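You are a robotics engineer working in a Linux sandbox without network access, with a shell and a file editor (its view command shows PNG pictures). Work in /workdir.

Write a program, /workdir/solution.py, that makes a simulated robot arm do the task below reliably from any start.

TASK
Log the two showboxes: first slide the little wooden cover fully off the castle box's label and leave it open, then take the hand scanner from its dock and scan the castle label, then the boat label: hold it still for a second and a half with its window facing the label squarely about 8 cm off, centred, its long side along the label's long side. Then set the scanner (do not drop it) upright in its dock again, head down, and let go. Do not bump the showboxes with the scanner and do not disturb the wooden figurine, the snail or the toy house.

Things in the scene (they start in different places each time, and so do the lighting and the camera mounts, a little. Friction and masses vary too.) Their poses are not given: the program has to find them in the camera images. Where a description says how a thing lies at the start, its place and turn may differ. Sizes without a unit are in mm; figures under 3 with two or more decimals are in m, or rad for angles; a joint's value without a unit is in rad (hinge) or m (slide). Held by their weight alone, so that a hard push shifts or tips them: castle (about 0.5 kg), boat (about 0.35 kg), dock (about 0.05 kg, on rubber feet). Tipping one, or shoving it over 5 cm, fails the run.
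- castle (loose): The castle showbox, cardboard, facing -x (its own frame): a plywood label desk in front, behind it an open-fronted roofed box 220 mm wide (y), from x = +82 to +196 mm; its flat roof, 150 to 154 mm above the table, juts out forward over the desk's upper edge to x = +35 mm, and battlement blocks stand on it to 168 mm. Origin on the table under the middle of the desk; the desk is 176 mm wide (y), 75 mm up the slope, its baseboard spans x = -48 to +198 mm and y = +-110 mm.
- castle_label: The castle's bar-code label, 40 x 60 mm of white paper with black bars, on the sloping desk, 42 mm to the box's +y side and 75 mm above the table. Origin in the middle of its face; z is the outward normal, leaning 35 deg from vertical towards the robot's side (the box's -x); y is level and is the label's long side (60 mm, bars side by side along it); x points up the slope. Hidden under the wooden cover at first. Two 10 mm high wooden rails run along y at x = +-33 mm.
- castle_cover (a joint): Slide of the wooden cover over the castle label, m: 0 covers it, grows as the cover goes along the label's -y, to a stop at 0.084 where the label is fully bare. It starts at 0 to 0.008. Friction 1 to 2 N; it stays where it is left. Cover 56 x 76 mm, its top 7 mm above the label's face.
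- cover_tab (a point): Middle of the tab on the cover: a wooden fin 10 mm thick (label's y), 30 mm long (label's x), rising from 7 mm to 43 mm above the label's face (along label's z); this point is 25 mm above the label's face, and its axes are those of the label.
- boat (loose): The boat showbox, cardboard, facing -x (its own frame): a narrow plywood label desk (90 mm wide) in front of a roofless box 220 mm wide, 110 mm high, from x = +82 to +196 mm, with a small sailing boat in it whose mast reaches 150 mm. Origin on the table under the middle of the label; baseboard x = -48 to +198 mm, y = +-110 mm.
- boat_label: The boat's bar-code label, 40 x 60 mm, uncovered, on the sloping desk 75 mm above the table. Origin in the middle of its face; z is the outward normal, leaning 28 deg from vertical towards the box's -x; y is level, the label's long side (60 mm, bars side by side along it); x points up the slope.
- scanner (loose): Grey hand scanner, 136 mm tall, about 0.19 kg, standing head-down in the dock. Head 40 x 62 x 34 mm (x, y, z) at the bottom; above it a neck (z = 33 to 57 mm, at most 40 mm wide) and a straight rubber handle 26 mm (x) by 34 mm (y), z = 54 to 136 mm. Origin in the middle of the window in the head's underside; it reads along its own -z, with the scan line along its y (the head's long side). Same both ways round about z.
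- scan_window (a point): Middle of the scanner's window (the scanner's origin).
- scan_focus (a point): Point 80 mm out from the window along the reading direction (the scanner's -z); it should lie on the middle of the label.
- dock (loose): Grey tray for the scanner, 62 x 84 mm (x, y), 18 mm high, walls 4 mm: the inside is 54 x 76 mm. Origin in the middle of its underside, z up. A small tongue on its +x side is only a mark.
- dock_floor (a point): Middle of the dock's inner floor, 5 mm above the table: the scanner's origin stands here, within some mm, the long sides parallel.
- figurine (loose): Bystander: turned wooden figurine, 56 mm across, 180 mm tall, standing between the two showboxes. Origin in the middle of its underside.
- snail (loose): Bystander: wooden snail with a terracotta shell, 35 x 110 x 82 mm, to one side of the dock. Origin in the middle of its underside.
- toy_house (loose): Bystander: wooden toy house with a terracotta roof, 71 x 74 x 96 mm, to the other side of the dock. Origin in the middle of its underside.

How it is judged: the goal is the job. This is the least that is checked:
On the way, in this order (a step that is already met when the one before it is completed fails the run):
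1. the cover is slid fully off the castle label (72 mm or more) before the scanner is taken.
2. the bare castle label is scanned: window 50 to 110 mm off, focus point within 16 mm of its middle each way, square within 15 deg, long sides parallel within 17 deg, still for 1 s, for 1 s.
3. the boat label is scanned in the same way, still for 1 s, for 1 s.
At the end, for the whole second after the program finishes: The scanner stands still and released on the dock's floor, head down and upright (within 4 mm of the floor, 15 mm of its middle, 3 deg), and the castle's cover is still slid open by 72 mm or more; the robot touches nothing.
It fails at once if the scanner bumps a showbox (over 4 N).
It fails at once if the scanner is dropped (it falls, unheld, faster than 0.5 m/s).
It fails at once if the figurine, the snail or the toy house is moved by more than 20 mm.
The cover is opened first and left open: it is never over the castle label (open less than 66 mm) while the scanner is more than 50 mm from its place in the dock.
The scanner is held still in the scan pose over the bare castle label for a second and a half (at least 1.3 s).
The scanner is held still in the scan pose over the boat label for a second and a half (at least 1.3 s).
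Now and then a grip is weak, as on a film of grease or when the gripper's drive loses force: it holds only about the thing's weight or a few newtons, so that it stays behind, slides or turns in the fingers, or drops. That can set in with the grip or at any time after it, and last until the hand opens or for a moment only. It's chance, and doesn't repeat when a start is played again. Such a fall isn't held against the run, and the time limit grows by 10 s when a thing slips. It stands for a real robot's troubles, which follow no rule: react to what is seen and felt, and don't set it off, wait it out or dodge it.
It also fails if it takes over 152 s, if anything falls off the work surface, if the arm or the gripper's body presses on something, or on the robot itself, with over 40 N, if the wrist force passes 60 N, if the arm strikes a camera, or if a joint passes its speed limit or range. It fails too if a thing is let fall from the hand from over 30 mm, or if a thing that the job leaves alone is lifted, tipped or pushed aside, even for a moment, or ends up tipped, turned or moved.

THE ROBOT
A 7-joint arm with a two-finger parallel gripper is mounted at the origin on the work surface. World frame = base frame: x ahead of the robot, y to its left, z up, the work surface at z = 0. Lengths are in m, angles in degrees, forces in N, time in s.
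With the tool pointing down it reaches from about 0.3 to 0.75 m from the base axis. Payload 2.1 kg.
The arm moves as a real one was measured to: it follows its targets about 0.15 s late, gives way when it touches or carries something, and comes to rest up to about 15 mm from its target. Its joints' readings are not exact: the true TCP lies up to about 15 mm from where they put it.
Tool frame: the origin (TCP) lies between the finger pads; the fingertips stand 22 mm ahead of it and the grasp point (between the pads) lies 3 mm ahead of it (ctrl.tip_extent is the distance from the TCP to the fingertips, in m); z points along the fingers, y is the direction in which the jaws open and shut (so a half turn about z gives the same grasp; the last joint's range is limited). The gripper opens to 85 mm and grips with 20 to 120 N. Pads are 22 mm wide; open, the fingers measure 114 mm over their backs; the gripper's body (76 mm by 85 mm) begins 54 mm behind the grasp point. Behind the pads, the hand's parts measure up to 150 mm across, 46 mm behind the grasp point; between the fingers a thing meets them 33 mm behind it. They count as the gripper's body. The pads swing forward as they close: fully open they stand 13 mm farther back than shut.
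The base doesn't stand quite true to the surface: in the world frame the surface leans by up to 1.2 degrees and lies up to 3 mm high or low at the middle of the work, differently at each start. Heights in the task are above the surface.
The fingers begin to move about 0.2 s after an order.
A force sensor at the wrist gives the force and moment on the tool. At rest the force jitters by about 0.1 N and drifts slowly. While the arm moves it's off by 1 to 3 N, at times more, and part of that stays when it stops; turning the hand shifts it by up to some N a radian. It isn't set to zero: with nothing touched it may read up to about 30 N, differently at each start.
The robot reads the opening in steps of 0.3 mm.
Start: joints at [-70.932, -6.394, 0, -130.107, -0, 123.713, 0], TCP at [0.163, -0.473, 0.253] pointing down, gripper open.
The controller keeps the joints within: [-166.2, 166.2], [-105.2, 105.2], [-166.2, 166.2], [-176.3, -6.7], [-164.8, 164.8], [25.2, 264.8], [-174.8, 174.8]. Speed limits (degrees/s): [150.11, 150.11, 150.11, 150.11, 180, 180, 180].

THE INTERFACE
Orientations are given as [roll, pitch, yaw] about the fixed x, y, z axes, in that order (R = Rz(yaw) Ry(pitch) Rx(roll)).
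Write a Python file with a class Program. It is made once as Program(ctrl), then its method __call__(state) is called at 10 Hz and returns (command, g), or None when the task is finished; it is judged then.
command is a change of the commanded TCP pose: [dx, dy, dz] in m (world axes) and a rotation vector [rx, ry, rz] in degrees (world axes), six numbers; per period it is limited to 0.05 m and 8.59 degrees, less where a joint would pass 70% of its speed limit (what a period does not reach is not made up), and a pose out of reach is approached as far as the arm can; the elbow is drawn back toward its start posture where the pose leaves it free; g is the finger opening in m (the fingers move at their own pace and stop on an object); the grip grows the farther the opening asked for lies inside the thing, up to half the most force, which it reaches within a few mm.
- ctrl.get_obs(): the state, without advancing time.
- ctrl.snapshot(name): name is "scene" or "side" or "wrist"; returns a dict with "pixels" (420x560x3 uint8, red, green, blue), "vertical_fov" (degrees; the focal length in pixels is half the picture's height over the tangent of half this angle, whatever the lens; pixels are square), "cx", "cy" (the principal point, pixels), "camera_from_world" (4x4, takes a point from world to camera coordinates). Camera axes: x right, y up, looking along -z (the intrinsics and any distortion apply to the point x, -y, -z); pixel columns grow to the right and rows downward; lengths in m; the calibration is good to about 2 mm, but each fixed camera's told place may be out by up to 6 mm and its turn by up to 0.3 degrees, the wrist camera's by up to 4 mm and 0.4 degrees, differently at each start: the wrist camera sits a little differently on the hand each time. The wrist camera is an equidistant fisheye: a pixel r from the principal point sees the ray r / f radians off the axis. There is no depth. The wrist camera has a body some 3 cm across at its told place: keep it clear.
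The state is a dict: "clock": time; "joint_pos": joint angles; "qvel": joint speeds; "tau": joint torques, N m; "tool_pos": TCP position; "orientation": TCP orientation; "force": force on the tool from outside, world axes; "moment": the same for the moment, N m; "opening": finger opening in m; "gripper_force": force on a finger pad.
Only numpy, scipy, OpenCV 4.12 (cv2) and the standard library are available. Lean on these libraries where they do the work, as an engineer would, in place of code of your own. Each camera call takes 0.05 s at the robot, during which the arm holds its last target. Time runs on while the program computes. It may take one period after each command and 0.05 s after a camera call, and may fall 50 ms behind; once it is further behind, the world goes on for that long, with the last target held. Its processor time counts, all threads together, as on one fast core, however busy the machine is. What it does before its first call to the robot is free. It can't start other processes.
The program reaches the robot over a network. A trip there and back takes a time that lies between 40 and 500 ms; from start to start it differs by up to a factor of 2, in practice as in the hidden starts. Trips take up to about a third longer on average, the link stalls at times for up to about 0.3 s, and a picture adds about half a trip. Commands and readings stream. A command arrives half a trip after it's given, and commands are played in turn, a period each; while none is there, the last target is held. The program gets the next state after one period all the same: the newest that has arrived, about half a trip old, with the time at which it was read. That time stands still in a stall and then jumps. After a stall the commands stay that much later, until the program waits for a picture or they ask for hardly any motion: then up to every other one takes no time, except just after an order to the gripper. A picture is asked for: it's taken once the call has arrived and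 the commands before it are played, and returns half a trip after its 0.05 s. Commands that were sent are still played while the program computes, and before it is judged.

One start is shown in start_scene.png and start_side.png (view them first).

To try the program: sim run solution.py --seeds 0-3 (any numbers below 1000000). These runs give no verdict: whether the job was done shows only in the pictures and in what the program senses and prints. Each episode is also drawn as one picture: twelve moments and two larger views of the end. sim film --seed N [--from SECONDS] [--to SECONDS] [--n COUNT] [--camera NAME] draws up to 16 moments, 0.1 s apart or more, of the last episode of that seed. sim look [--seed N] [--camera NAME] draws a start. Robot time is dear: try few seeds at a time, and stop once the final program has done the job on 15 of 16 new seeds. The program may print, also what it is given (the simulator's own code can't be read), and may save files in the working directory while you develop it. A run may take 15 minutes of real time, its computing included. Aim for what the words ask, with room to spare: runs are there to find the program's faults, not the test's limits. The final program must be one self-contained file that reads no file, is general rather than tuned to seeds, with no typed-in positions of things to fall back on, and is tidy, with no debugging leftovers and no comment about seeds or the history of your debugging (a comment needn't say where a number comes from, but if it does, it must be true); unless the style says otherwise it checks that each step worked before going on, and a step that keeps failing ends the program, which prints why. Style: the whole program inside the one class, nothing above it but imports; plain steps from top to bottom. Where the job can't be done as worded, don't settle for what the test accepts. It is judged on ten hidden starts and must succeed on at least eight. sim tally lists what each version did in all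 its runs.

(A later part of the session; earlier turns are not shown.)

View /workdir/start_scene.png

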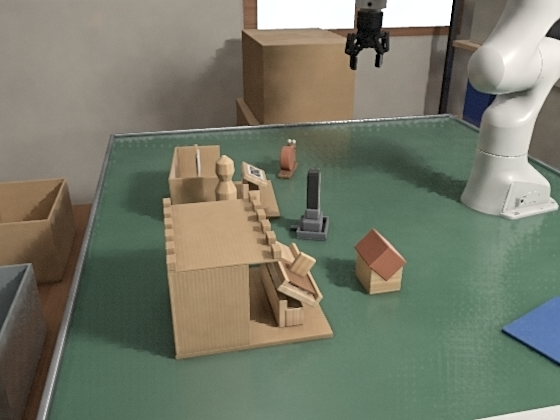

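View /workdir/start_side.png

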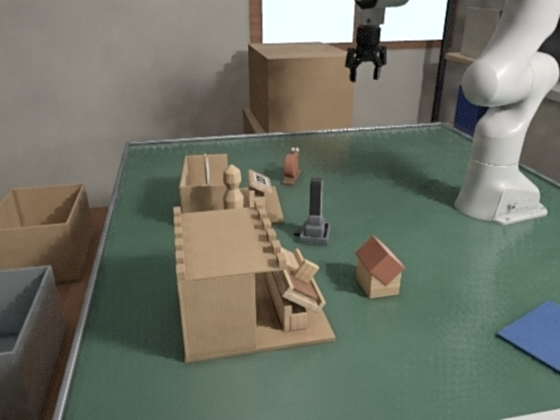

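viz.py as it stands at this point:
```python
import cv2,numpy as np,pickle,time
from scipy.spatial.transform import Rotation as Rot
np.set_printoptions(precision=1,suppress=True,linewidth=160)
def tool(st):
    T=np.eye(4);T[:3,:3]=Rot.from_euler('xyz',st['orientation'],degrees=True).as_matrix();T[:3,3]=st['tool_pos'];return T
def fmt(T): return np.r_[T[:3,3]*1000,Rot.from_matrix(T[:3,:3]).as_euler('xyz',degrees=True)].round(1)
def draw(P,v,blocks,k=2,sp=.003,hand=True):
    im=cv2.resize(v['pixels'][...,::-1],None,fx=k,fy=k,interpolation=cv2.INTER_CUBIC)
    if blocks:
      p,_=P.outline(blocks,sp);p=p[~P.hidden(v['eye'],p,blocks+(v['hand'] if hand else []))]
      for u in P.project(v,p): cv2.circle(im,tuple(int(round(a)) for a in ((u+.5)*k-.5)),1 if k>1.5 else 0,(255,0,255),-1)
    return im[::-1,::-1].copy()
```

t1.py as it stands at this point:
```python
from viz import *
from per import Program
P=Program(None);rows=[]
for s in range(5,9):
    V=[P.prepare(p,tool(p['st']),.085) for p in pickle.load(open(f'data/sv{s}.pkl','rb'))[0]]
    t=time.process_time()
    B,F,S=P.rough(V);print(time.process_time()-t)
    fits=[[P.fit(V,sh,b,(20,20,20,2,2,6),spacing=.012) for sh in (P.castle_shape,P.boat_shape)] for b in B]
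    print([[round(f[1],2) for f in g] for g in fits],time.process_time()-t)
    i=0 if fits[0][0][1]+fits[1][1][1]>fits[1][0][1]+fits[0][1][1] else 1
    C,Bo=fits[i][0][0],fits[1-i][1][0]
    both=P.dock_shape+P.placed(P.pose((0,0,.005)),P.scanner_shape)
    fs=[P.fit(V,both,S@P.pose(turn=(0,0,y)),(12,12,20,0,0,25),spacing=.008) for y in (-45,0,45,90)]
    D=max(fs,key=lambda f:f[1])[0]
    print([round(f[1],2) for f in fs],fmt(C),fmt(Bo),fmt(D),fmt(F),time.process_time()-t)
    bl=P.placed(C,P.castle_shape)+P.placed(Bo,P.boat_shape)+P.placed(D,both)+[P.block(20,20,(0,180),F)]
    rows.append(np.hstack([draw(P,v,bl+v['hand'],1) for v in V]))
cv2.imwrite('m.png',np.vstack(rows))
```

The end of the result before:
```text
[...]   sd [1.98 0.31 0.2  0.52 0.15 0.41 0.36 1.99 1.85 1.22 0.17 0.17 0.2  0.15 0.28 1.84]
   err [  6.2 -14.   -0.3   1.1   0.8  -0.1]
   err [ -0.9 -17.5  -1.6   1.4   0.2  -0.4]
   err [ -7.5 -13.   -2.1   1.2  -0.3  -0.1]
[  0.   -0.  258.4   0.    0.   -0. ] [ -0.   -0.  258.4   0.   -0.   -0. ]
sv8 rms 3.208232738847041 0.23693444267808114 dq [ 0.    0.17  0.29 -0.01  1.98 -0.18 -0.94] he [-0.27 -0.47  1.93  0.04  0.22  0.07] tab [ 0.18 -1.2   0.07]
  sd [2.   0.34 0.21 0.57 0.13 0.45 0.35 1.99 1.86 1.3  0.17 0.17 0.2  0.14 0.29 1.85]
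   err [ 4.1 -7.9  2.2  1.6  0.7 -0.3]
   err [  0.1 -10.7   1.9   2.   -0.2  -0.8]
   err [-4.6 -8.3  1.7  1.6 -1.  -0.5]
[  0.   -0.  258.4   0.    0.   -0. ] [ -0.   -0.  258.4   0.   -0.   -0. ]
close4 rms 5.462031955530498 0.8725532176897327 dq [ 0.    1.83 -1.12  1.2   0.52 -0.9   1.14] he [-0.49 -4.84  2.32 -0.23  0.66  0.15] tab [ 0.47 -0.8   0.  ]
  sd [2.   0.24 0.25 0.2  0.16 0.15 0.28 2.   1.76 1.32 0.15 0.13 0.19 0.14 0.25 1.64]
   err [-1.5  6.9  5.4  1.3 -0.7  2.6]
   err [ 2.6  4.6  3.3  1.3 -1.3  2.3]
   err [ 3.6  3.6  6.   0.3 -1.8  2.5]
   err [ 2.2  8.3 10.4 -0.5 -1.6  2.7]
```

```bash
cd /workdir; cat > solution.py <<'E'
import cv2
import numpy as np
from scipy import ndimage
from scipy.optimize import differential_evolution, least_squares
from scipy.spatial.transform import Rotation


class Program:
    """Opens the castle's cover, scans both labels and puts the scanner back in its dock.

    The job is the generator `job`, which yields one command per period. Poses are 4x4 frames
    in metres, angles are in degrees, and shapes are lists of blocks written in millimetres.
    """

    OPEN = 0.085
    DOWN = np.diag([1.0, -1.0, -1.0, 1.0])
    JOINT_RANGE = np.array([(-166.2, 166.2), (-105.2, 105.2), (-166.2, 166.2), (-176.3, -6.7),
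                            (-164.8, 164.8), (25.2, 264.8), (-174.8, 174.8)])
    CLEAR_HEIGHT = 0.215
    SCAN_DISTANCE = 0.08

    def __init__(self, ctrl):
        cv2.setNumThreads(1)
        self.ctrl = ctrl
        self.describe_things()
        self.state = ctrl.get_obs()
        self.start_joints = np.array(self.state["joint_pos"])
        self.joint_offsets = np.zeros(7)
        self.target = self.tool()
        self.jaws = self.OPEN
        self.held = None
        self.steps = self.job()

    def __call__(self, state):
        self.state = state
        try:
            return next(self.steps, None)
        except RuntimeError as reason:
            print("Stopped:", reason)
            return None

    # ---- The job ----

    def job(self):
        yield from self.survey()
        yield from self.open_cover()
        yield from self.take_scanner()
        for name in ("castle", "boat"):
            yield from self.scan(name)
        yield from self.dock_scanner()
        print("Done.")

    def survey(self):
        views = []
        for place, lean in (((.42, -.22, .45), 18), ((.52, 0, .48), 8), ((.42, .22, .45), 18)):
            yield from self.move(self.pose(place, (0, -lean, 0)) @ self.DOWN, speed=.35)
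            views.append((yield from self.look()))
        self.find_boxes(views)
        self.calibrate(views)
        self.find_small_things(views)

    def open_cover(self):
        yield from self.travel(self.raised(self.tab_pose(.02), .10))
        slide = yield from self.measure_cover()
        self.jaws = .04
        yield from self.move(self.raised(self.tab_pose(slide), .04))
        yield from self.settle(.003)
        yield from self.move(self.tab_pose(slide), speed=.08)
        yield from self.settle(.003)
        lead = self.state["opening"] / 2 - .005
        yield from self.move(self.tab_pose(.076 + lead), speed=.05)
        for _ in range(4):
            slide = yield from self.measure_cover()
            if slide > .078:
                break
            yield from self.move(self.pose((slide - .082) * self.things["castle"][:3, 1]) @ self.target, speed=.03)
        self.jaws = .06
        yield from self.wait(4)
        yield from self.move(self.raised(self.target, .11))
        self.jaws = self.OPEN
        slide = yield from self.measure_cover()

    def tab_pose(self, slide):
        return self.things["castle"] @ self.pose((-.022, .042 - slide, .112), (0, -10, 0)) @ self.DOWN

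    def measure_cover(self):
        view = yield from self.look()
        self.refit("castle", view)
        label = self.label("castle")
        fits = [self.fit([view], self.shapes["cover"], label @ self.pose((0, -slide, 0)), (0, 6, 0, 0, 0, 0),
                         self.solid("castle"), passes=1) for slide in np.linspace(0, .084, 9)]
        cover, score = max(fits, key=lambda fit: fit[1])
        self.note("cover", np.linalg.inv(label) @ cover, [round(float(f[1]), 2) for f in fits])
        return -(np.linalg.inv(label) @ cover)[1, 3]

    def take_scanner(self):
        grips = [self.pose((0, 0, .116), (0, 0, turn)) @ self.DOWN for turn in (90, -90, 0, 180)]
        def merit(grip):
            poses = [self.things["scanner"] @ grip] + [self.scan_pose(name) @ grip for name in ("castle", "boat")]
            margin = min(self.joint_margin(pose) for pose in poses)
            gap = min(self.clearance(self.placed(pose, self.hand_shape(.06))) for pose in poses)
            self.note("grip", grip, margin, gap)
            return min(margin / 15, gap / .02, 1)
        grip = max(grips, key=merit)
        yield from self.travel(self.raised(self.things["scanner"] @ grip, .06))
        view = yield from self.look()
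        self.things["dock"], score = self.fit([view], self.shapes["docked"], self.things["dock"], (12, 12, 8, 0, 0, 10))
        self.note("docked", self.things["dock"], score)
        self.things["scanner"] = self.things["dock"] @ self.pose((0, 0, .005))
        self.refit("scanner", view, (5, 5, 2, 0, 0, 6), self.solid("dock"))
        self.refit("dock", view, (5, 5, 2, 0, 0, 6), self.solid("scanner"))
        self.jaws = .06
        yield from self.move(self.things["scanner"] @ grip, speed=.08)
        yield from self.settle(.0015)
        self.jaws = 0
        yield from self.wait(12)
        self.held = np.linalg.inv(grip)
        yield from self.move(self.raised(self.target, .03), speed=.06)
        view = yield from self.look()
        self.check_hold(view)
        self.refit("dock", view, (5, 5, 2, 0, 0, 6), self.placed(view["tool"] @ self.held, self.shapes["scanner"]))

    def check_hold(self, view):
        scanner, score = self.fit([view], self.shapes["scanner"], view["tool"] @ self.held, (6, 6, 6, 3, 3, 3), spacing=.002)
        self.held = np.linalg.inv(view["tool"]) @ scanner
        self.note("held", self.held, score)

    def scan_pose(self, name):
        return self.label(name) @ self.pose((0, 0, self.SCAN_DISTANCE))

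    def scan(self, name):
        yield from self.travel(self.scan_pose(name) @ np.linalg.inv(self.held))
        for i in range(2):
            view = yield from self.look()
            self.check_hold(view)
            self.refit(name, view, others=self.placed(view["tool"] @ self.held, self.shapes["scanner"]))
            self.note("aim", np.linalg.inv(self.label(name)) @ view["tool"] @ self.held)
            if i == 0:
                yield from self.move(self.scan_pose(name) @ np.linalg.inv(self.held), speed=.05)
                yield from self.settle(.003)
                yield from self.wait(15)

    def dock_scanner(self):
        seat = lambda height: self.things["dock"] @ self.pose((0, 0, .005 + height)) @ np.linalg.inv(self.held)
        yield from self.travel(seat(.035))
        view = yield from self.look()
        self.check_hold(view)
        self.refit("dock", view, (6, 6, 2, 0, 0, 6), self.placed(view["tool"] @ self.held, self.shapes["scanner"]))
        yield from self.move(seat(.02), speed=.05)
        yield from self.settle(.0015)
        hanging = self.state["force"][2]
        yield from self.move(seat(.001), speed=.03)
        for _ in range(6):
            yield from self.rest()
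            self.note("force", self.tool(), self.state["force"][2] - hanging)
            if self.state["force"][2] - hanging > 3:
                break
            yield from self.move(self.raised(self.target, -.002), speed=.03)
        self.jaws = .06
        self.held = None
        yield from self.wait(8)
        yield from self.move(self.raised(self.target, .07), speed=.1)
        view = yield from self.look()
        self.things["scanner"] = self.things["dock"] @ self.pose((0, 0, .005))
        self.refit("scanner", view, (8, 8, 4, 3, 3, 6), self.solid("dock"))
        self.refit("dock", view, (5, 5, 2, 0, 0, 6), self.solid("scanner"))

    # ---- Moving the arm ----

    def wait(self, periods):
        for _ in range(periods):
            yield np.zeros(6), self.jaws

    def rest(self):
        """Waits until the commands sent have been played and the arm is seen to stand still."""
        yield from self.wait(7)
        for _ in range(15):
            if np.abs(self.state["qvel"]).max() < 1:
                return
            yield from self.wait(1)

    def move(self, goal, speed=.25):
        """Moves smoothly in a straight line, never turning the hand through the back."""
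        ends = [np.r_[frame[:3, 3], self.turn(frame @ self.DOWN)] for frame in (self.target, goal)]
        change = ends[1] - ends[0]
        seconds = max(np.linalg.norm(change[:3]) / speed, np.linalg.norm(change[3:]) / 70)
        for share in np.linspace(0, 1, int(15 * seconds) + 4)[1:]:
            step = self.pose(*np.split(ends[0] + change * share ** 2 * (3 - 2 * share), 2))
            command = np.r_[step[:3, 3] - self.target[:3, 3], self.turn(step @ np.linalg.inv(self.target))]
            self.target = step
            yield command, self.jaws

    def settle(self, tolerance):
        """Makes up for the distance at which the arm comes to rest from its target."""
        goal = self.target
        yield from self.rest()
        for _ in range(3):
            self.note("settle", np.linalg.inv(goal) @ self.tool())
            if np.linalg.norm(self.tool()[:3, 3] - goal[:3, 3]) < tolerance:
                return
            self.target = self.tool()
            yield from self.move(goal)
            yield from self.rest()

    def travel(self, goal):
        """Goes up, across above everything on the table, and straight down to the goal."""
        height = self.CLEAR_HEIGHT + (self.ctrl.tip_extent if self.held is None else np.linalg.norm(self.held[:3, 3]))
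        for end in (self.target, goal):
            yield from self.move(self.raised(end, max(0, height - end[2, 3])))
        yield from self.move(goal, speed=.15)

    # ---- The arm's geometry ----

    def joint_frames(self, joints):
        frames = [np.eye(4)]
        for link, angle in zip(self.links, np.radians([*joints, 0])):
            cos, sin = np.cos(angle), np.sin(angle)
            frames.append(frames[-1] @ link @ [[cos, -sin, 0, 0], [sin, cos, 0, 0], [0, 0, 1, 0], [0, 0, 0, 1]])
        return np.array(frames[1:])

    def tool(self):
        return self.joint_frames(self.state["joint_pos"] + self.joint_offsets)[-1]

    def joint_margin(self, goal):
        """Degrees left to the nearest joint limit with the tool at the goal; negative if out of reach."""
        heading = np.degrees(np.arctan2(goal[1, 3], goal[0, 3]))
        posture = np.r_[heading, self.start_joints[1:6], heading - self.turn(goal @ self.DOWN)[2]]
        joints = posture.copy()
        for _ in range(20):
            frames = self.joint_frames(joints)
            tool, axes = frames[-1], frames[:-1, :3, 2]
            error = np.r_[goal[:3, 3] - tool[:3, 3], np.radians(self.turn(goal @ np.linalg.inv(tool)))]
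            if np.linalg.norm(error) < .002:
                return min((joints - self.JOINT_RANGE[:, 0]).min(), (self.JOINT_RANGE[:, 1] - joints).min())
            jacobian = np.c_[np.cross(axes, tool[:3, 3] - frames[:-1, :3, 3]), axes].T
            step = np.degrees(np.linalg.lstsq(jacobian, error, rcond=.01)[0])
            joints += step / max(1, np.abs(step).max() / 20)
        return -90

    def clearance(self, blocks):
        """Least distance from the blocks' edges to the showboxes and the bystanders."""
        points, _ = self.outline(blocks, .015)
        return min((np.abs(self.apply(np.linalg.inv(centre), points)) - half).max(1).min()
                   for name in ("castle", "boat", "figurine", "toy", "other toy") for centre, half in self.solid(name))

    # ---- Finding things ----

    def plan_view(self, views, layer, height):
        """Map of the places at this height that have the layer's colour in every view of them."""
        seen = np.array([self.sample(view, layer, self.grid + (0, 0, height), np.nan) for view in views])
        return np.where(np.isfinite(seen).sum(0) > 1, np.fmin.reduce(seen), 0).astype(np.float32)

    def find_boxes(self, views):
        """Finds the two baseboards by their colour, then tells the boxes apart by their edges."""
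        floor = self.plan_view(views, "wood", 0)
        x, y = np.mgrid[-50:51, -50:51] * self.cell
        yaws, matches = np.arange(-60, 61, 4), []
        for yaw in np.radians(yaws):
            along, across = x * np.cos(yaw) + y * np.sin(yaw), np.abs(y * np.cos(yaw) - x * np.sin(yaw))
            outside = np.maximum(-.048 - along, across - .11)
            board, rim = (along < .08) & (outside < 0), (along < .08) & (outside > 0) & (outside < .025)
            matches.append(cv2.filter2D(floor, -1, board / board.sum() - rim / rim.sum()))
        matches, fits = np.array(matches), []
        for _ in range(2):
            k, i, j = np.unravel_index(matches.argmax(), matches.shape)
            guess = self.pose(self.grid[i, j], (0, 0, yaws[k]))
            matches[:, np.linalg.norm(self.grid - self.grid[i, j], axis=2) < .22] = -1
            view = min(views, key=lambda view: abs(view["tool"][1, 3] - guess[1, 3]))
            fits.append([self.fit([view], self.shapes[name], guess, (25, 25, 25, 3, 3, 8), spacing=.01)
                         for name in ("castle", "boat")])
            self.note("box", guess, [round(float(f[1]), 2) for f in fits[-1]])
        castle, boat = max((fits[0][0], fits[1][1]), (fits[1][0], fits[0][1]), key=lambda pair: pair[0][1] + pair[1][1])
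        self.things = {"castle": castle[0], "boat": boat[0]}

    def calibrate(self, views):
        """Finds the joint offsets, the table's lean and the boxes' poses that make the views agree."""
        names, sightings = ("castle", "boat"), []
        for view in views:
            for name in names:
                frame, score = self.fit([view], self.shapes[name], self.things[name], (25, 25, 25, 3, 3, 3), spacing=.01, passes=3)
                points, _ = self.outline(self.shapes[name], .02)
                points = points[self.visible(view, self.apply(frame, points), self.placed(frame, self.shapes[name]))]
                self.note("sight " + name, frame, score, len(points))
                if score > .7 and len(points) > 30:
                    sightings.append((view, name, points, self.project(view, self.apply(frame, points))))

        def misfit(values):
            self.joint_offsets, mount, lean, places = np.split(values, (7, 13, 16))
            self.table = self.pose((.55, 0, lean[2] / 1000), (*lean[:2], 0)) @ self.pose((-.55, 0, 0))
            for name, (x, y, yaw) in zip(names, places.reshape(2, 3)):
                self.things[name] = self.table @ self.pose((x / 1000, y / 1000, 0), (0, 0, yaw))
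            for view in views:
                self.locate_camera(view, self.pose(mount[:3] / 1000, mount[3:]))
            pixels = [self.project(view, self.apply(self.things[name], points)) - seen for view, name, points, seen in sightings]
            return np.r_[self.joint_offsets, mount[:3] / 1.5, mount[3:] / .15, lean / (.6, .6, 2), .25 * np.vstack(pixels).ravel()]

        places = [(*self.things[name][:2, 3] * 1000, self.turn(self.things[name])[2]) for name in names]
        best = least_squares(misfit, np.r_[np.zeros(16), np.ravel(places)], loss="soft_l1", max_nfev=12)
        misfit(best.x)
        self.note("calibrated", self.table, best.x.round(1), 4 * best.fun[16:].std())

    def find_small_things(self, views):
        """Finds the bystanders and the docked scanner as columns of their colour outside the boxes."""
        free = self.grid[..., 0] < .8
        for name in ("castle", "boat"):
            local = self.apply(np.linalg.inv(self.things[name]), self.grid)
            free &= (local[..., 0] < -.06) | (np.abs(local[..., 1]) > .125)
        for name, layer, heights in (("dock", "grey", (.01, .04, .07, .1, .125)),
                                     ("toy", "clay", (.065,)), ("other toy", "clay", (.065,)),
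                                     ("figurine", "pale", (.01, .05, .09, .13, .165))):
            column = np.mean([self.plan_view(views, layer, height) for height in heights], 0)
            column = cv2.GaussianBlur(column, (0, 0), 3) * free
            place = self.grid[np.unravel_index(column.argmax(), column.shape)]
            self.things[name] = self.table @ self.pose(place)
            free &= np.linalg.norm(self.grid - place, axis=2) > .07
            self.note(name, self.things[name], column.max(), (column * free).max())
        fits = [self.fit(views, self.shapes["docked"], self.things["dock"] @ self.pose(turn=(0, 0, yaw)),
                         (12, 12, 5, 0, 0, 25), spacing=.008) for yaw in (-67, -22, 22, 67)]
        self.things["dock"], score = max(fits, key=lambda fit: fit[1])
        self.things["scanner"] = self.things["dock"] @ self.pose((0, 0, .005))
        self.note("dock", self.things["dock"], [round(float(f[1]), 2) for f in fits])

    def refit(self, name, view, reach=(12, 12, 10, 1, 1, 3), others=()):
        frame, score = self.fit([view], self.shapes[name], self.things[name], reach, others)
        self.note("refit " + name, np.linalg.inv(self.things[name]) @ frame, score)
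        self.things[name] = frame

    def fit(self, views, shape, frame, reach, others=(), spacing=.004, passes=2):
        """Lays a shape's edges on the pictures' edges; returns its pose and how well it matches.

        The search goes as far as `reach` (mm along, then degrees about, the frame's own axes)
        and narrows with each pass. `others` are blocks that may hide parts of the shape.
        """
        points, directions = self.outline(shape, spacing)
        free = np.flatnonzero(reach)
        for narrowing in range(passes):
            layer = "soft edges" if narrowing == 0 and passes > 1 else "edges"
            world, seen = self.apply(frame, points), []
            for view in views:
                keep = self.visible(view, world, [*self.placed(frame, shape), *others])
                ahead = self.project(view, self.apply(frame, points + .001 * directions))
                across, down = (ahead - self.project(view, world))[keep].T
                angle = 2 * np.arctan2(across, -down)
                if keep.any():
                    seen.append((view, points[keep], np.c_[np.cos(angle), np.sin(angle)]))
            count = sum(len(edge) for _, edge, _ in seen)
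            if count < 10:
                return frame, 0

            def cost(values):
                steps = np.zeros((values.shape[1], 6))
                steps[:, free] = values.T
                turns = frame[:3, :3] @ Rotation.from_rotvec(steps[:, 3:], degrees=True).as_matrix()
                places = self.apply(frame, steps[:, None, :3] / 1000)
                return -sum((self.sample(view, layer, edge @ turns.transpose(0, 2, 1) + places) * facing).sum((1, 2))
                            for view, edge, facing in seen) / count

            bounds = np.outer(np.take(reach, free), (-1, 1)) / 4 ** narrowing
            best = differential_evolution(cost, bounds, x0=np.zeros(len(free)), popsize=14, maxiter=8 * len(free), tol=.002,
                                          recombination=.9, polish=False, vectorized=True, updating="deferred", rng=0)
            step = np.zeros(6)
            step[free] = best.x
            frame = frame @ self.pose(step[:3] / 1000, step[3:])
        return frame, -best.fun

    # ---- The wrist camera ----

    def look(self):
        """Takes a wrist picture at rest and adds its colour layers and edge layers."""
        yield from self.wait(5)
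        view = dict(self.ctrl.snapshot("wrist"))
        self.state = self.ctrl.get_obs()
        view.update(joints=np.array(self.state["joint_pos"]), opening=self.state["opening"])
        self.locate_camera(view)

        colour = cv2.GaussianBlur(view["pixels"].astype(np.float32), (0, 0), .7)
        red, green, blue = cv2.split(cv2.blur(colour, (3, 3)))
        warmth = (red - green) / (red + green + 20)
        warm = (warmth > .005) & (red > 1.15 * blue + 4)
        clay = warm & (red - green > 1.7 * (green - blue))
        grey = (np.abs(warmth) < .04) & (np.abs(green - blue) < .05 * green + 3) & (green < 170)
        for layer, mask in (("wood", ndimage.binary_fill_holes(warm)), ("clay", clay), ("pale", warm & ~clay), ("grey", grey)):
            view[layer] = mask.astype(np.float32)

        # An edge is stored as a vector at twice its angle, so that light-dark equals dark-light.
        tone = np.sqrt(colour + 15)
        du, dv = cv2.Scharr(tone, -1, 1, 0) / 32, cv2.Scharr(tone, -1, 0, 1) / 32
        uu, uv, vv = (du * du).sum(2), (du * dv).sum(2), (dv * dv).sum(2)
        strength = np.sqrt(uu + vv) + 1e-6
        scale = strength * (cv2.GaussianBlur(strength, (0, 0), 2) + .25)
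        view["edges"] = np.dstack([(uu - vv) / scale, 2 * uv / scale])
        view["soft edges"] = cv2.GaussianBlur(view["edges"], (0, 0), 1.5)
        return view

    def locate_camera(self, view, shift=np.eye(4)):
        """Corrects the camera's told pose for the joint offsets."""
        mount = np.linalg.inv(view["camera_from_world"] @ self.joint_frames(view["joints"])[-1])
        view["tool"] = self.joint_frames(view["joints"] + self.joint_offsets)[-1]
        view["camera"] = view["tool"] @ mount @ shift

    def project(self, view, points):
        x, y, z = np.moveaxis(self.apply(self.DOWN @ np.linalg.inv(view["camera"]), points), -1, 0)
        focal = len(view["pixels"]) / 2 / np.tan(np.radians(view["vertical_fov"] / 2))
        radius = np.sqrt(x * x + y * y) + 1e-9
        scale = focal * np.arctan2(radius, z) / radius
        return np.stack([view["cx"] + scale * x, view["cy"] + scale * y], -1)

    def sample(self, view, layer, points, outside=0):
        pixels = self.project(view, points).astype(np.float32)
        return cv2.remap(view[layer], pixels, None, cv2.INTER_LINEAR, borderValue=outside)

    def visible(self, view, points, blocks):
        """Which points are in the picture and hidden neither by the blocks nor by the fingers."""
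        pixels = self.project(view, points)
        clear = ((pixels > 0) & (pixels < view["pixels"].shape[1::-1])).all(1)
        for centre, half in blocks + self.placed(view["tool"], self.finger_shape(view["opening"])):
            local = np.linalg.inv(centre)
            eye = self.apply(local, view["camera"][:3, 3])
            ray = self.apply(local, points) - eye + 1e-12
            low, high = (1e-4 - half - eye) / ray, (half - 1e-4 - eye) / ray
            enter, leave = np.minimum(low, high).max(1), np.maximum(low, high).min(1)
            clear &= (enter > leave) | (enter > 1) | (leave < 0)
        return clear

    # ---- Shapes and frames ----

    def describe_things(self):
        block, pose = self.block, self.pose
        self.links = [pose((a, 0, 0), (twist, 0, 0)) @ pose((0, 0, d)) for a, d, twist in (
            (0, .333, 0), (0, 0, -90), (0, .316, 90), (.0825, 0, 90),
            (-.0825, .384, -90), (0, 0, 90), (.088, 0, 90), (0, .2584, 0))]
        self.cell = .004
        x, y = np.mgrid[.2:.95:self.cell, -.6:.6:self.cell]
        self.grid = np.dstack([x, y, np.zeros_like(x)])

        castle_label, boat_label = pose((0, .042, .075), (0, -35, 0)), pose((0, 0, .075), (0, -28, 0))
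        self.labels = {"castle": castle_label, "boat": boat_label}

        def showbox(height):
            return [block((-48, 198), 110, (0, 4)), block((192, 196), 110, (4, height)),
                    block((82, 196), (106, 110), (4, height)), block((82, 196), (-110, -106), (4, height))]

        scanner = [block(20, 31, (0, 34)), block(15, 20, (34, 57)), block(13, 17, (57, 136))]
        dock = [block((27, 31), 42, (0, 18)), block((-31, -27), 42, (0, 18)),
                block(31, (38, 42), (0, 18)), block(31, (-42, -38), (0, 18)), block(27, 38, (0, 5))]
        self.shapes = {
            "castle": showbox(150) + [block((35, 196), 110, (150, 154)),
                                      block(37.5, (-130, 46), (-8, 0), castle_label),
                                      block((30, 36), (-130, 46), (0, 10), castle_label),
                                      block((-36, -30), (-130, 46), (0, 10), castle_label)],
            "boat": showbox(110) + [block(30, 45, (-8, -.5), boat_label), block(20, 30, (-.5, 0), boat_label)],
            "cover": [block(28, 38, (1, 7)), block(15, 5, (7, 43))],
            "scanner": scanner,
            "dock": dock,
            "docked": dock + self.placed(pose((0, 0, .005)), scanner),
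            "figurine": [block(26, 26, (0, 180))],
            "toy": [block(50, 50, (0, 96))],
            "other toy": [block(50, 50, (0, 96))],
        }

    def finger_shape(self, opening):
        gap, tip = opening * 500, 22 - 13 * (opening / self.OPEN) ** 2
        shape = [self.block(12, 63 + 12 * opening / self.OPEN, (-80, -38))]
        for side in (-1, 1):
            shape += [self.block(11, (side * gap, side * (gap + 14)), (-30, tip)),
                      self.block(18, (side * gap, side * (gap + 32)), (-50, tip - 38))]
        return shape

    def hand_shape(self, opening):
        body, wrist = self.block(38, 43, (-150, -51)), self.block(50, 50, (-300, -150))
        camera = self.block((-88, -52), (1, 37), (-140, -104))
        return self.finger_shape(opening) + [body, wrist, camera]

    def label(self, name):
        return self.things[name] @ self.labels[name]

    def solid(self, name):
        return self.placed(self.things[name], self.shapes[name])

    def block(self, x, y, z, frame=np.eye(4)):
        """A block from its span on each axis in mm; a single number means plus and minus that."""
        spans = np.array([(-span, span) if np.isscalar(span) else span for span in (x, y, z)]) / 1000
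        return frame @ self.pose(spans.mean(1)), np.ptp(spans, axis=1) / 2

    def outline(self, shape, spacing):
        """Points along all edges of a shape, and the edge's direction at each."""
        points, directions = [], []
        for centre, half in shape:
            for axis in range(3):
                along = np.linspace(-1, 1, 2 * round(2 * half[axis] / spacing) + 1)[1::2]
                unit = np.array(np.meshgrid(along, (-1, 1), (-1, 1))).reshape(3, -1).T
                points.append(self.apply(centre, np.roll(unit, axis, 1) * half))
                directions.append(np.tile(centre[:3, axis], (len(unit), 1)))
        return np.vstack(points), np.vstack(directions)

    def raised(self, frame, height):
        return self.pose((0, 0, height)) @ frame

    @staticmethod
    def placed(frame, shape):
        return [(frame @ centre, half) for centre, half in shape]

    @staticmethod
    def pose(place=(0, 0, 0), turn=(0, 0, 0)):
        frame = np.eye(4)
        frame[:3, :3] = Rotation.from_rotvec(turn, degrees=True).as_matrix()
        frame[:3, 3] = place
        return frame

    @staticmethod
    def turn(frame):
        return Rotation.from_matrix(frame[:3, :3]).as_rotvec(degrees=True)

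    @staticmethod
    def apply(frame, points):
        return points @ frame[:3, :3].T + frame[:3, 3]
E
cat > wrap.txt <<'E'


import pickle, time
Base = Program
class Program(Base):
    def __init__(s, ctrl):
        s.log=[]; s.pics=[]; s.notes=[]; s.things={}
        Base.__init__(s, ctrl)
        s.key=int(abs(s.state['force'][0])*1e6)
    def note(s, what, T=None, *a):
        np.set_printoptions(precision=1,suppress=True,linewidth=200)
        f='' if T is None else np.r_[T[:3,3]*1000,Rotation.from_matrix(T[:3,:3]).as_euler('xyz',degrees=True)].round(1)
        s.notes.append(' '.join(map(str,['%.1f #%d'%(s.state['clock'],len(s.pics)-1),what,f,*[round(float(x),3) if np.isscalar(x) and not isinstance(x,str) else x for x in a]])))
    def look(s,*a,**k):
        v=yield from Base.look(s,*a,**k)
        s.pics.append(v); v['st']=s.state; v['before']=(dict(s.things),s.held)
        return v
    def __call__(s, st):
        try: r=Base.__call__(s, st)
        except Exception:
            import traceback; print(traceback.format_exc()); r=None
        if s.pics and 'things' not in s.pics[-1]: s.pics[-1].update(things=dict(s.things),held=s.held)
        s.log.append((dict(st),s.target,s.jaws,s.tool()))
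        if r is None or st['clock']>149 and len(s.log)%15==0:
            pickle.dump(([{k:x for k,x in v.items() if k=='pixels' or not(isinstance(x,np.ndarray) and x.size>9999)} for v in s.pics],s.log,s.notes,s.joint_offsets,getattr(s,'table',None)),open('data/k%d.pkl'%s.key,'wb'))
            print('key',s.key)
        return r
E
cat > go.sh <<'E'
#!/bin/bash
cat solution.py wrap.txt $2 > dev.py
sim run dev.py --seeds $1 > o.txt
python3 - <<'P'
import re,os
for l in open('o.txt'):
    m=re.match(r'seed (\d+):',l)
    if m: s=m[1]
    m=re.match(r'\s+key (\d+)',l)
    if m:
        if os.path.exists(f'data/k{m[1]}.pkl'): os.rename(f'data/k{m[1]}.pkl',f'data/r{s}.pkl')
    elif 'printed:' not in l: print(l.rstrip().replace('(forces smoothed over 0.04 s; joint_speed as a share of its limit)',''))
P
E
chmod +x go.sh
cat > t4.py <<'E'
from viz import *
import os;os.system('cat solution.py wrap.txt > dev.py')
from dev import Program
class C:
    tip_extent=.022
    def __init__(s,p): s.p=p;s.i=-1
    def snapshot(s,n): s.i+=1;return s.p[s.i]
    def get_obs(s): return s.p[max(s.i,0)]['st']
for s in range(5,9):
    P=Program(C(pickle.load(open(f'data/sv{s}.pkl','rb'))[0]));t=time.process_time()
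    for _ in P.survey(): pass
    next(P.take_scanner())
    print('\n'.join(P.notes),time.process_time()-t)
E
OMP_NUM_THREADS=1 python3 t4.py
```

```text
7.9 #2 box [ 544. -188.    0.    0.    0.   -8.] [0.94, 0.49]
7.9 #2 box [632. 280.   0.   0.   0. -12.] [0.59, 0.96]
7.9 #2 sight castle [ 527.2 -186.3   -5.7   -0.4   -0.7   -6.5] 0.945 176.0
7.9 #2 sight boat [614.4 283.2 -12.4  -0.7   1.8 -13.2] 0.94 136.0
7.9 #2 sight castle [ 534.4 -190.1    2.2   -0.5   -0.8   -6.7] 0.969 225.0
7.9 #2 sight boat [623.8 277.8  -1.5  -0.   -0.  -13.6] 0.995 170.0
7.9 #2 sight castle [ 543.6 -183.4    8.8    0.1   -2.    -6.3] 0.905 225.0
7.9 #2 sight boat [632.7 282.9   3.5  -0.3  -0.6 -13.6] 0.955 194.0
7.9 #2 calibrated [ 0.   0.  -3.5  0.6 -0.3 -0. ] [  -0.9    0.1    0.    -0.1    1.4   -0.1    0.1   -0.3   -1.     0.8   -0.1    0.1    0.     0.6   -0.3   -1.1  530.1 -181.3   -7.9  628.8  284.8  -15. ] 0.483
7.9 #2 dock [544.   28.   -0.9   0.6  -0.3  -0. ] 0.805 0.008
7.9 #2 toy [ 444.  -376.    -5.3    0.6   -0.3   -0. ] 0.988 0.78
7.9 #2 other toy [408.  280.    1.    0.6  -0.3  -0. ] 0.78 0.017
7.9 #2 figurine [648.  -20.   -0.9   0.6  -0.3  -0. ] 0.791 0.46
7.9 #2 dock [553.7  28.4  -2.5   0.6  -0.2  -6.8] [0.23, 0.5, 0.5, 0.28]
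7.9 #2 grip [  0.   0. 116. 180.   0.  90.] 6.247 0.002
7.9 #2 grip [  0.   0. 116. 180.   0. -90.] 6.376 0.002
7.9 #2 grip [  0.   0. 116. 180.   0.   0.] 6.308 0.03
7.9 #2 grip [  0.   0. 116. 180.   0. 180.] -30.636 0.03 1.98313461
8.1 #2 box [ 664. -276.    0.    0.    0.   -4.] [0.59, 1.0]
8.1 #2 box [556. 272.   0.   0.   0.   0.] [1.1, 0.62]
8.1 #2 sight castle [534.2 267.   -2.1  -1.5   0.1  -3. ] 0.82 132.0
8.1 #2 sight boat [ 634.  -268.2    4.6   -2.1   -0.1   -5.2] 1.009 144.0
8.1 #2 sight castle [546.7 267.7   2.2  -1.4  -0.2  -3.8] 0.906 230.0
8.1 #2 sight boat [ 642.3 -272.7   16.3   -2.2   -0.9   -5. ] 1.045 153.0
8.1 #2 sight castle [554.3 273.4  11.7  -1.   -1.1  -3.6] 1.067 192.0
8.1 #2 sight boat [ 653.7 -267.3   20.2   -0.4   -1.4   -4.1] 0.84 147.0
8.1 #2 calibrated [ 0.  -0.   2.1  0.2  0.   0. ] [   0.     0.4    0.2   -0.4    1.5    0.2    0.    -0.1    0.1   -0.6   -0.     0.     0.     0.2    0.     1.7  544.2  287.5   -3.7  639.1 -251.9   -4.9] 0.354
8.1 #2 dock [ 504.  -132.     1.2    0.2    0.     0. ] 0.829 0.012
8.1 #2 toy [388.  256.    2.8   0.2   0.    0. ] 0.99 0.751
8.1 #2 other toy [ 452.  -292.     0.6    0.2    0.     0. ] 0.751 0.025
8.1 #2 figurine [568.  -12.    1.6   0.2   0.    0. ] 0.815 0.686
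8.1 #2 dock [ 505.7 -130.9    3.7    0.2    0.2  -32.6] [0.48, 0.5, 0.22, 0.29]
8.1 #2 grip [  0.   0. 116. 180.   0.  90.] 35.118 0.046
8.1 #2 grip [  0.   0. 116. 180.   0. -90.] 0.162 0.046
8.1 #2 grip [  0.   0. 116. 180.   0.   0.] 35.078 0.026
8.1 #2 grip [  0.   0. 116. 180.   0. 180.] -46.535 0.026 2.0204470989999996
7.1 #2 box [ 692. -160.    0.    0.    0.   -8.] [1.05, 0.44]
7.1 #2 box [684. 216.   0.   0.   0.  12.] [0.65, 1.0]
7.1 #2 sight castle [ 664.  -152.8   -0.2   -0.2   -2.    -7.5] 1.056 230.0
7.1 #2 sight boat [659.9 216.8  -5.2   0.   -2.    9.5] 0.872 121.0
7.1 #2 sight castle [ 673.3 -157.8   11.1   -0.6   -3.1   -7.9] 1.044 169.0
7.1 #2 sight boat [669.  209.6   4.2  -0.3  -2.    9. ] 1.032 172.0
7.1 #2 sight castle [ 684.  -150.9   17.7    1.1   -3.5   -6.8] 1.007 198.0
7.1 #2 sight boat [678.  214.9  14.6  -1.3  -2.7   8.5] 1.014 133.0
7.1 #2 calibrated [  0.4   0.1 -20.6   0.8  -2.1  -0. ] [  -1.3    0.3    0.4   -0.     1.3    0.     0.8    0.4    0.     0.6    0.1   -0.    -0.     0.8   -2.1   -0.2  667.4 -153.1   -9.5  674.1  214.2    6.9] 0.329
7.1 #2 dock [ 524.1 -148.    -3.2    0.8   -2.1   -0. ] 0.849 0.008
7.1 #2 toy [ 424.2 -327.9   -9.4    0.8   -2.1   -0. ] 0.99 0.706
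7.1 #2 other toy [424.  308.   -0.7   0.8  -2.1  -0. ] 0.706 0.014
7.1 #2 figurine [604.   28.    2.2   0.8  -2.1  -0. ] 0.852 0.774
7.1 #2 dock [ 529.7 -148.7    0.2    1.4   -1.8  -18.1] [0.17, 0.54, 0.36, 0.22]
7.1 #2 grip [  0.   0. 116. 180.   0.  90.] 25.772 0.068
7.1 #2 grip [  0.   0. 116. 180.   0. -90.] 25.855 0.057
7.1 #2 grip [  0.   0. 116. 180.   0.   0.] 25.812 0.051
7.1 #2 grip [  0.   0. 116. 180.   0. 180.] -34.858 0.051 2.10775601
7.9 #2 box [ 716. -132.    0.    0.    0.    0.] [0.54, 0.93]
7.9 #2 box [640. 268.   0.   0.   0.   8.] [1.13, 0.48]
7.9 #2 sight castle [625.1 272.4 -11.   -0.8  -0.6   7.4] 0.945 143.0
7.9 #2 sight boat [ 695.2 -126.3   -2.    -0.6   -0.3   -3.5] 0.944 194.0
7.9 #2 sight castle [634.  264.7  -3.9  -1.4  -1.4   7.5] 0.964 234.0
7.9 #2 sight boat [ 701.3 -132.4    8.7   -1.9   -0.2   -4.3] 1.028 126.0
7.9 #2 sight castle [641.8 270.9   6.8  -1.   -3.1   7.9] 1.14 169.0
7.9 #2 sight boat [ 711.3 -127.1   14.8   -2.    -1.4   -3.8] 0.984 125.0
7.9 #2 calibrated [ 0.  -0.  -6.9 -0.1 -0.7  0. ] [  -1.4    0.1    0.7   -0.1    1.2    0.     0.9    0.7    0.1    0.4    0.1   -0.1    0.1   -0.1   -0.7   -0.2  638.1  270.7    5.9  695.6 -127.9   -5.6] 0.411
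7.9 #2 dock [ 560.  -172.     0.4   -0.1   -0.7    0. ] 0.864 0.009
7.9 #2 toy [ 444.  -344.    -0.6   -0.1   -0.7    0. ] 0.991 0.716
7.9 #2 other toy [432.  296.   -2.4  -0.1  -0.7   0. ] 0.716 0.016
7.9 #2 figurine [588.   12.    0.3  -0.1  -0.7   0. ] 0.822 0.765
7.9 #2 dock [ 565.3 -172.5    1.8    0.2   -0.7  -25.5] [0.35, 0.53, 0.17, 0.21]
7.9 #2 grip [  0.   0. 116. 180.   0.  90.] 40.174 0.068
7.9 #2 grip [  0.   0. 116. 180.   0. -90.] 13.17 0.063
7.9 #2 grip [  0.   0. 116. 180.   0.   0.] 40.173 0.061
7.9 #2 grip [  0.   0. 116. 180.   0. 180.] -76.824 0.061 1.8588301990000007
```

```bash
cd /workdir; python3 - <<'E'
s=open('solution.py').read()
s=s.replace("column = cv2.GaussianBlur(column, (0, 0), 3) * free","column = (cv2.GaussianBlur(column, (0, 0), 3) - cv2.GaussianBlur(column, (0, 0), 9)) * free")
open('solution.py','w').write(s)
E
OMP_NUM_THREADS=1 python3 t4.py | grep -E "figurine|toy|dock"
cat > show.py <<'E'
import sys
from viz import *
from solution import Program
P=Program.__new__(Program);P.describe_things()
def load(s): return pickle.load(open(f'data/r{s}.pkl','rb'))
def pic(v,k=1.5,over=True):
    bl=[];th=v.get('things',{})
    for n in('castle','boat','dock','scanner','figurine'):
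        if n in th: bl+=P.placed(v['tool']@v['held'] if n=='scanner' and v['held'] is not None else th[n],P.shapes[n])
    return draw(P,v,bl if over else [],k,.004)
if __name__=='__main__':
    V,L,N,*_=load(sys.argv[1])
    if len(sys.argv)==2: print('\n'.join(n for n in N if 'sight' not in n))
    else:
        ims=[pic(V[int(i.strip('r'))],1.6,'r' not in i) for i in sys.argv[2:]]
        if len(ims)%2: ims.append(0*ims[0])
        cv2.imwrite('m.png',np.vstack([np.hstack(ims[i:i+2]) for i in range(0,len(ims),2)]))
E
./go.sh 6; python3 show.py 6
```

```text
7.9 #2 dock [548.   28.   -0.9   0.6  -0.3  -0. ] 0.548 0.001
7.9 #2 toy [408.  280.    1.    0.6  -0.3  -0. ] 0.594 0.558
7.9 #2 other toy [ 452.  -392.    -5.4    0.6   -0.3   -0. ] 0.558 0.0
7.9 #2 figurine [648.  -20.   -0.9   0.6  -0.3  -0. ] 0.55 0.205
7.9 #2 dock [553.7  28.3  -2.3   0.6  -0.2  -6.6] [0.23, 0.5, 0.5, 0.28]
8.1 #2 dock [ 504.  -132.     1.2    0.2    0.     0. ] 0.55 0.0
8.1 #2 toy [ 452.  -292.     0.6    0.2    0.     0. ] 0.567 0.559
8.1 #2 other toy [392.  264.    2.8   0.2   0.    0. ] 0.559 0.0
8.1 #2 figurine [568.  -12.    1.6   0.2   0.    0. ] 0.628 0.145
8.1 #2 dock [ 505.7 -130.9    3.7    0.2    0.2  -32.6] [0.48, 0.5, 0.22, 0.29]
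7.1 #2 dock [ 524.1 -148.    -3.2    0.8   -2.1   -0. ] 0.574 0.001
7.1 #2 toy [ 424.2 -339.9   -9.5    0.8   -2.1   -0. ] 0.557 0.533
7.1 #2 other toy [424.  308.   -0.7   0.8  -2.1  -0. ] 0.533 0.0
7.1 #2 figurine [604.   28.    2.2   0.8  -2.1  -0. ] 0.609 0.208
7.1 #2 dock [ 529.7 -148.7    0.2    1.4   -1.8  -18.1] [0.17, 0.54, 0.36, 0.22]
7.9 #2 dock [ 560.  -168.     0.4   -0.1   -0.7    0. ] 0.573 0.0
7.9 #2 toy [ 444.  -352.    -0.5   -0.1   -0.7    0. ] 0.55 0.549
7.9 #2 other toy [432.  296.   -2.4  -0.1  -0.7   0. ] 0.549 0.0
7.9 #2 figurine [588.   12.    0.3  -0.1  -0.7   0. ] 0.616 0.22
7.9 #2 dock [ 565.2 -172.4    2.5    0.2   -0.7  -25.9] [0.36, 0.53, 0.17, 0.21]
seed 6: ran (17.01 s, 1.27 s of it while the program computed)
  peaks : {'wrist_N': 3.02, 'joint_speed': 0.53}
    Traceback (most recent call last):
      File "/workdir/dev.py", line 535, in __call__
        try: r=Base.__call__(s, st)
               ~~~~~~~~~~~~~^^^^^^^
      File "/workdir/dev.py", line 37, in __call__
        return next(self.steps, None)
      File "/workdir/dev.py", line 45, in job
        yield from self.survey()
      File "/workdir/dev.py", line 59, in survey
        self.calibrate(views)
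        ~~~~~~~~~~~~~~^^^^^^^
      File "/workdir/dev.py", line 298, in calibrate
        best = least_squares(misfit, np.r_[np.zeros(16), np.ravel(places)], loss="soft_l1", max_nfev=12)
      File "/workdir/dev.py", line 295, in misfit
        return np.r_[self.joint_offsets, mount[:3] / 1.5, mount[3:] / .15, lean / (.6, .6, 2), .25 * np.vstack(pixels).ravel()]
                                                                                                     ~~~~~~~~~^^^^^^^^
    ValueError: need at least one array to concatenate

seed 6 drawn, picture: /workdir/pics/film_10_6.png
1 run
14.2 #2 box [700. 232.   0.   0.   0. -36.] [0.12, 0.13]
14.2 #2 box [ 780. -212.    0.    0.    0.   44.] [0.09, 0.12]
```

```bash
cd /workdir; sed -i 's/(3 - 2 \* share), 2))$/(3 - 2 * share), 2)) @ self.DOWN/' solution.py; grep -n "3 - 2" solution.py; ./go.sh 6; python3 show.py 6
```

```text
188:            step = self.pose(*np.split(ends[0] + change * share ** 2 * (3 - 2 * share), 2)) @ self.DOWN
seed 6: ran (98.26 s, 4.46 s of it while the program computed)
  peaks : {'wrist_N': 3.64, 'joint_speed': 0.39}
    Done.
seed 6 drawn, picture: /workdir/pics/film_11_6.png
1 run
8.6 #2 box [ 664. -276.    0.    0.    0.   -4.] [0.59, 1.0]
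8.6 #2 box [556. 272.   0.   0.   0.   0.] [1.1, 0.51]
8.6 #2 calibrated [ 0.  -0.   2.2  0.2  0.1  0. ] [   0.     0.4    0.1   -0.4    1.6    0.1   -0.    -0.     0.1   -0.9   -0.    -0.    -0.     0.2    0.1    1.3  544.   287.7   -3.6  638.9 -251.3   -5. ] 0.297
8.6 #2 dock [ 504.  -132.     1.     0.2    0.1    0. ] 0.551 0.004
8.6 #2 toy [ 452.  -292.     0.6    0.2    0.1    0. ] 0.566 0.559
8.6 #2 other toy [392.  264.    2.3   0.2   0.1   0. ] 0.559 0.0
8.6 #2 figurine [568.  -12.    1.2   0.2   0.1   0. ] 0.627 0.142
8.6 #2 dock [ 505.2 -133.2    1.     0.1    0.2  -39.3] [0.5, 0.51, 0.21, 0.29]
14.5 #3 refit castle [-1.4 -1.3 -0.6 -0.8  1.1 -0.2] 1.023
14.5 #3 cover [-0.  -3.3 -0.  -0.   0.   0. ] [0.99, 0.67, 0.37, 0.65, 0.58, 0.6, 0.16, 0.21, 0.35]
17.5 #3 settle [-8.8  1.4  8.2 -0.2 -1.4 -0.2]
19.3 #3 settle [ 1.4 -1.   1.1 -0.1 -0.1  0. ]
21.2 #3 settle [ 1.6  0.1 -2.  -0.3 -0.2 -0.2]
25.6 #4 refit castle [  9.6 -10.4  -9.2  -0.4   1.2   2.3] 0.114
25.6 #4 cover [  0. -90.   0.   0.   0.  -0.] [0.02, 0.02, 0.09, 0.1, 0.1, 0.18, 0.1, 0.08, 0.31]
28.4 #5 refit castle [ -4.9 -13.2  -7.4  -1.2   1.2   3.7] 0.157
28.4 #5 cover [ -0.  -50.7   0.    0.    0.    0. ] [0.18, 0.21, 0.22, 0.19, 0.28, 0.37, 0.16, 0.16, 0.16]
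28.4 #5 grip [  0.   0. 116. 180.   0.  90.] 33.468 0.043
28.4 #5 grip [  0.   0. 116. 180.   0. -90.] 12.153 0.043
28.4 #5 grip [  0.   0. 116. 180.   0.   0.] 33.457 0.032
28.4 #5 grip [  0.   0. 116. 180.   0. 180.] -77.751 0.032
33.8 #6 docked [ 505.3 -131.4   -7.     0.1    0.2  -35.1] 0.598
33.8 #6 refit scanner [-0.3  2.8 -1.8  0.   0.   0.1] 0.724
33.8 #6 refit dock [-3.4 -4.1  1.5  0.   0.   1.3] 0.834
37.8 #6 settle [ 5.9 -1.7 -3.9  2.1  1.5  1.9]
39.0 #6 settle [ 2.1 -0.1  1.2  0.4  0.8  0.2]
40.1 #6 settle [ 0.1  0.8  1.2  0.1  0.1 -0.8]
43.6 #7 held [ -3.7  -0.9 121.5 176.8   1.7  88.9] 0.681
43.6 #7 refit dock [5.4 0.1 2.4 0.  0.  0.8] 0.744
50.7 #8 held [ -2.3  -4.3 119.1 178.3   0.1  86.6] 0.775
50.7 #8 refit castle [ -1.3 -14.7  -4.4  -1.    1.3   3.7] 0.259
50.7 #8 aim [-4.6  5.3 82.1 -0.9  0.5  0.1]
54.1 #8 settle [-8.2 -2.2  2.1 -0.  -1.1 -1.4]
56.6 #8 settle [-2.2 -3.1 -0.4 -0.1 -0.1 -0.2]
57.8 #8 settle [-0.2 -0.4 -0.6 -0.2  0.1  0. ]
60.7 #9 held [ -3.3  -3.3 117.9 177.8   0.4  86.4] 0.757
60.7 #9 refit castle [ -5.5 -10.3  11.2  -1.2  -0.    3.7] 0.534
60.7 #9 aim [ 1.9 10.1 68.2 -1.3 -0.3 -3.8]
67.9 #10 held [ -3.8  -2.6 115.8 178.1   0.2  90.1] 0.816
67.9 #10 refit boat [-4.8 -1.6 -1.6 -0.5 -0.1 -0.2] 0.923
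67.9 #10 aim [ 7.5 11.1 79.6  2.3  0.7 -5.4]
70.8 #10 settle [7.2 3.  5.1 0.1 1.6 1.7]
73.3 #10 settle [ 1.2  2.   1.1 -0.6  0.8  0.7]
76.3 #11 held [ -4.   -2.1 116.3 178.    0.3  90.6] 0.888
76.3 #11 refit boat [ 0.   0.4 -0.1  0.  -0.1 -0. ] 0.954
76.3 #11 aim [ 3.7  2.  78.6  0.6 -0.6 -1.2]
81.6 #12 held [ -3.2  -2.5 123.  177.1   0.4  89.8] 0.759
81.6 #12 refit dock [ 1.8 -0.6  2.5  0.   0.  -2. ] 0.931
83.1 #12 settle [-0.4 -4.8 -6.1  0.2 -0.5 -2.4]
84.3 #12 settle [-1.4 -1.   1.  -0.2 -0.5 -0.1]
85.3 #12 settle [-0.5 -1.   0.9 -0.2 -0.1  0.4]
87.2 #12 force [ 507.8 -142.1  129.6 -179.3   -2.8   54.3] 0.091
88.3 #12 force [ 507.9 -142.2  128.1 -179.3   -2.8   54.2] -0.134
89.4 #12 force [ 508.1 -142.2  126.  -179.3   -2.8   54.2] -0.064
90.5 #12 force [ 508.3 -142.3  124.1 -179.3   -2.8   54.2] 0.045
91.6 #12 force [ 508.3 -142.2  122.1 -179.3   -2.8   54.2] 0.127
92.7 #12 force [ 508.2 -142.2  120.3 -179.3   -2.8   54.2] 0.129
96.6 #13 refit scanner [-0.6 -0.9 -4.   0.2  2.   1.9] 0.712
96.6 #13 refit dock [-4.4 -0.8  2.3 -0.   0.  -0. ] 0.769
```

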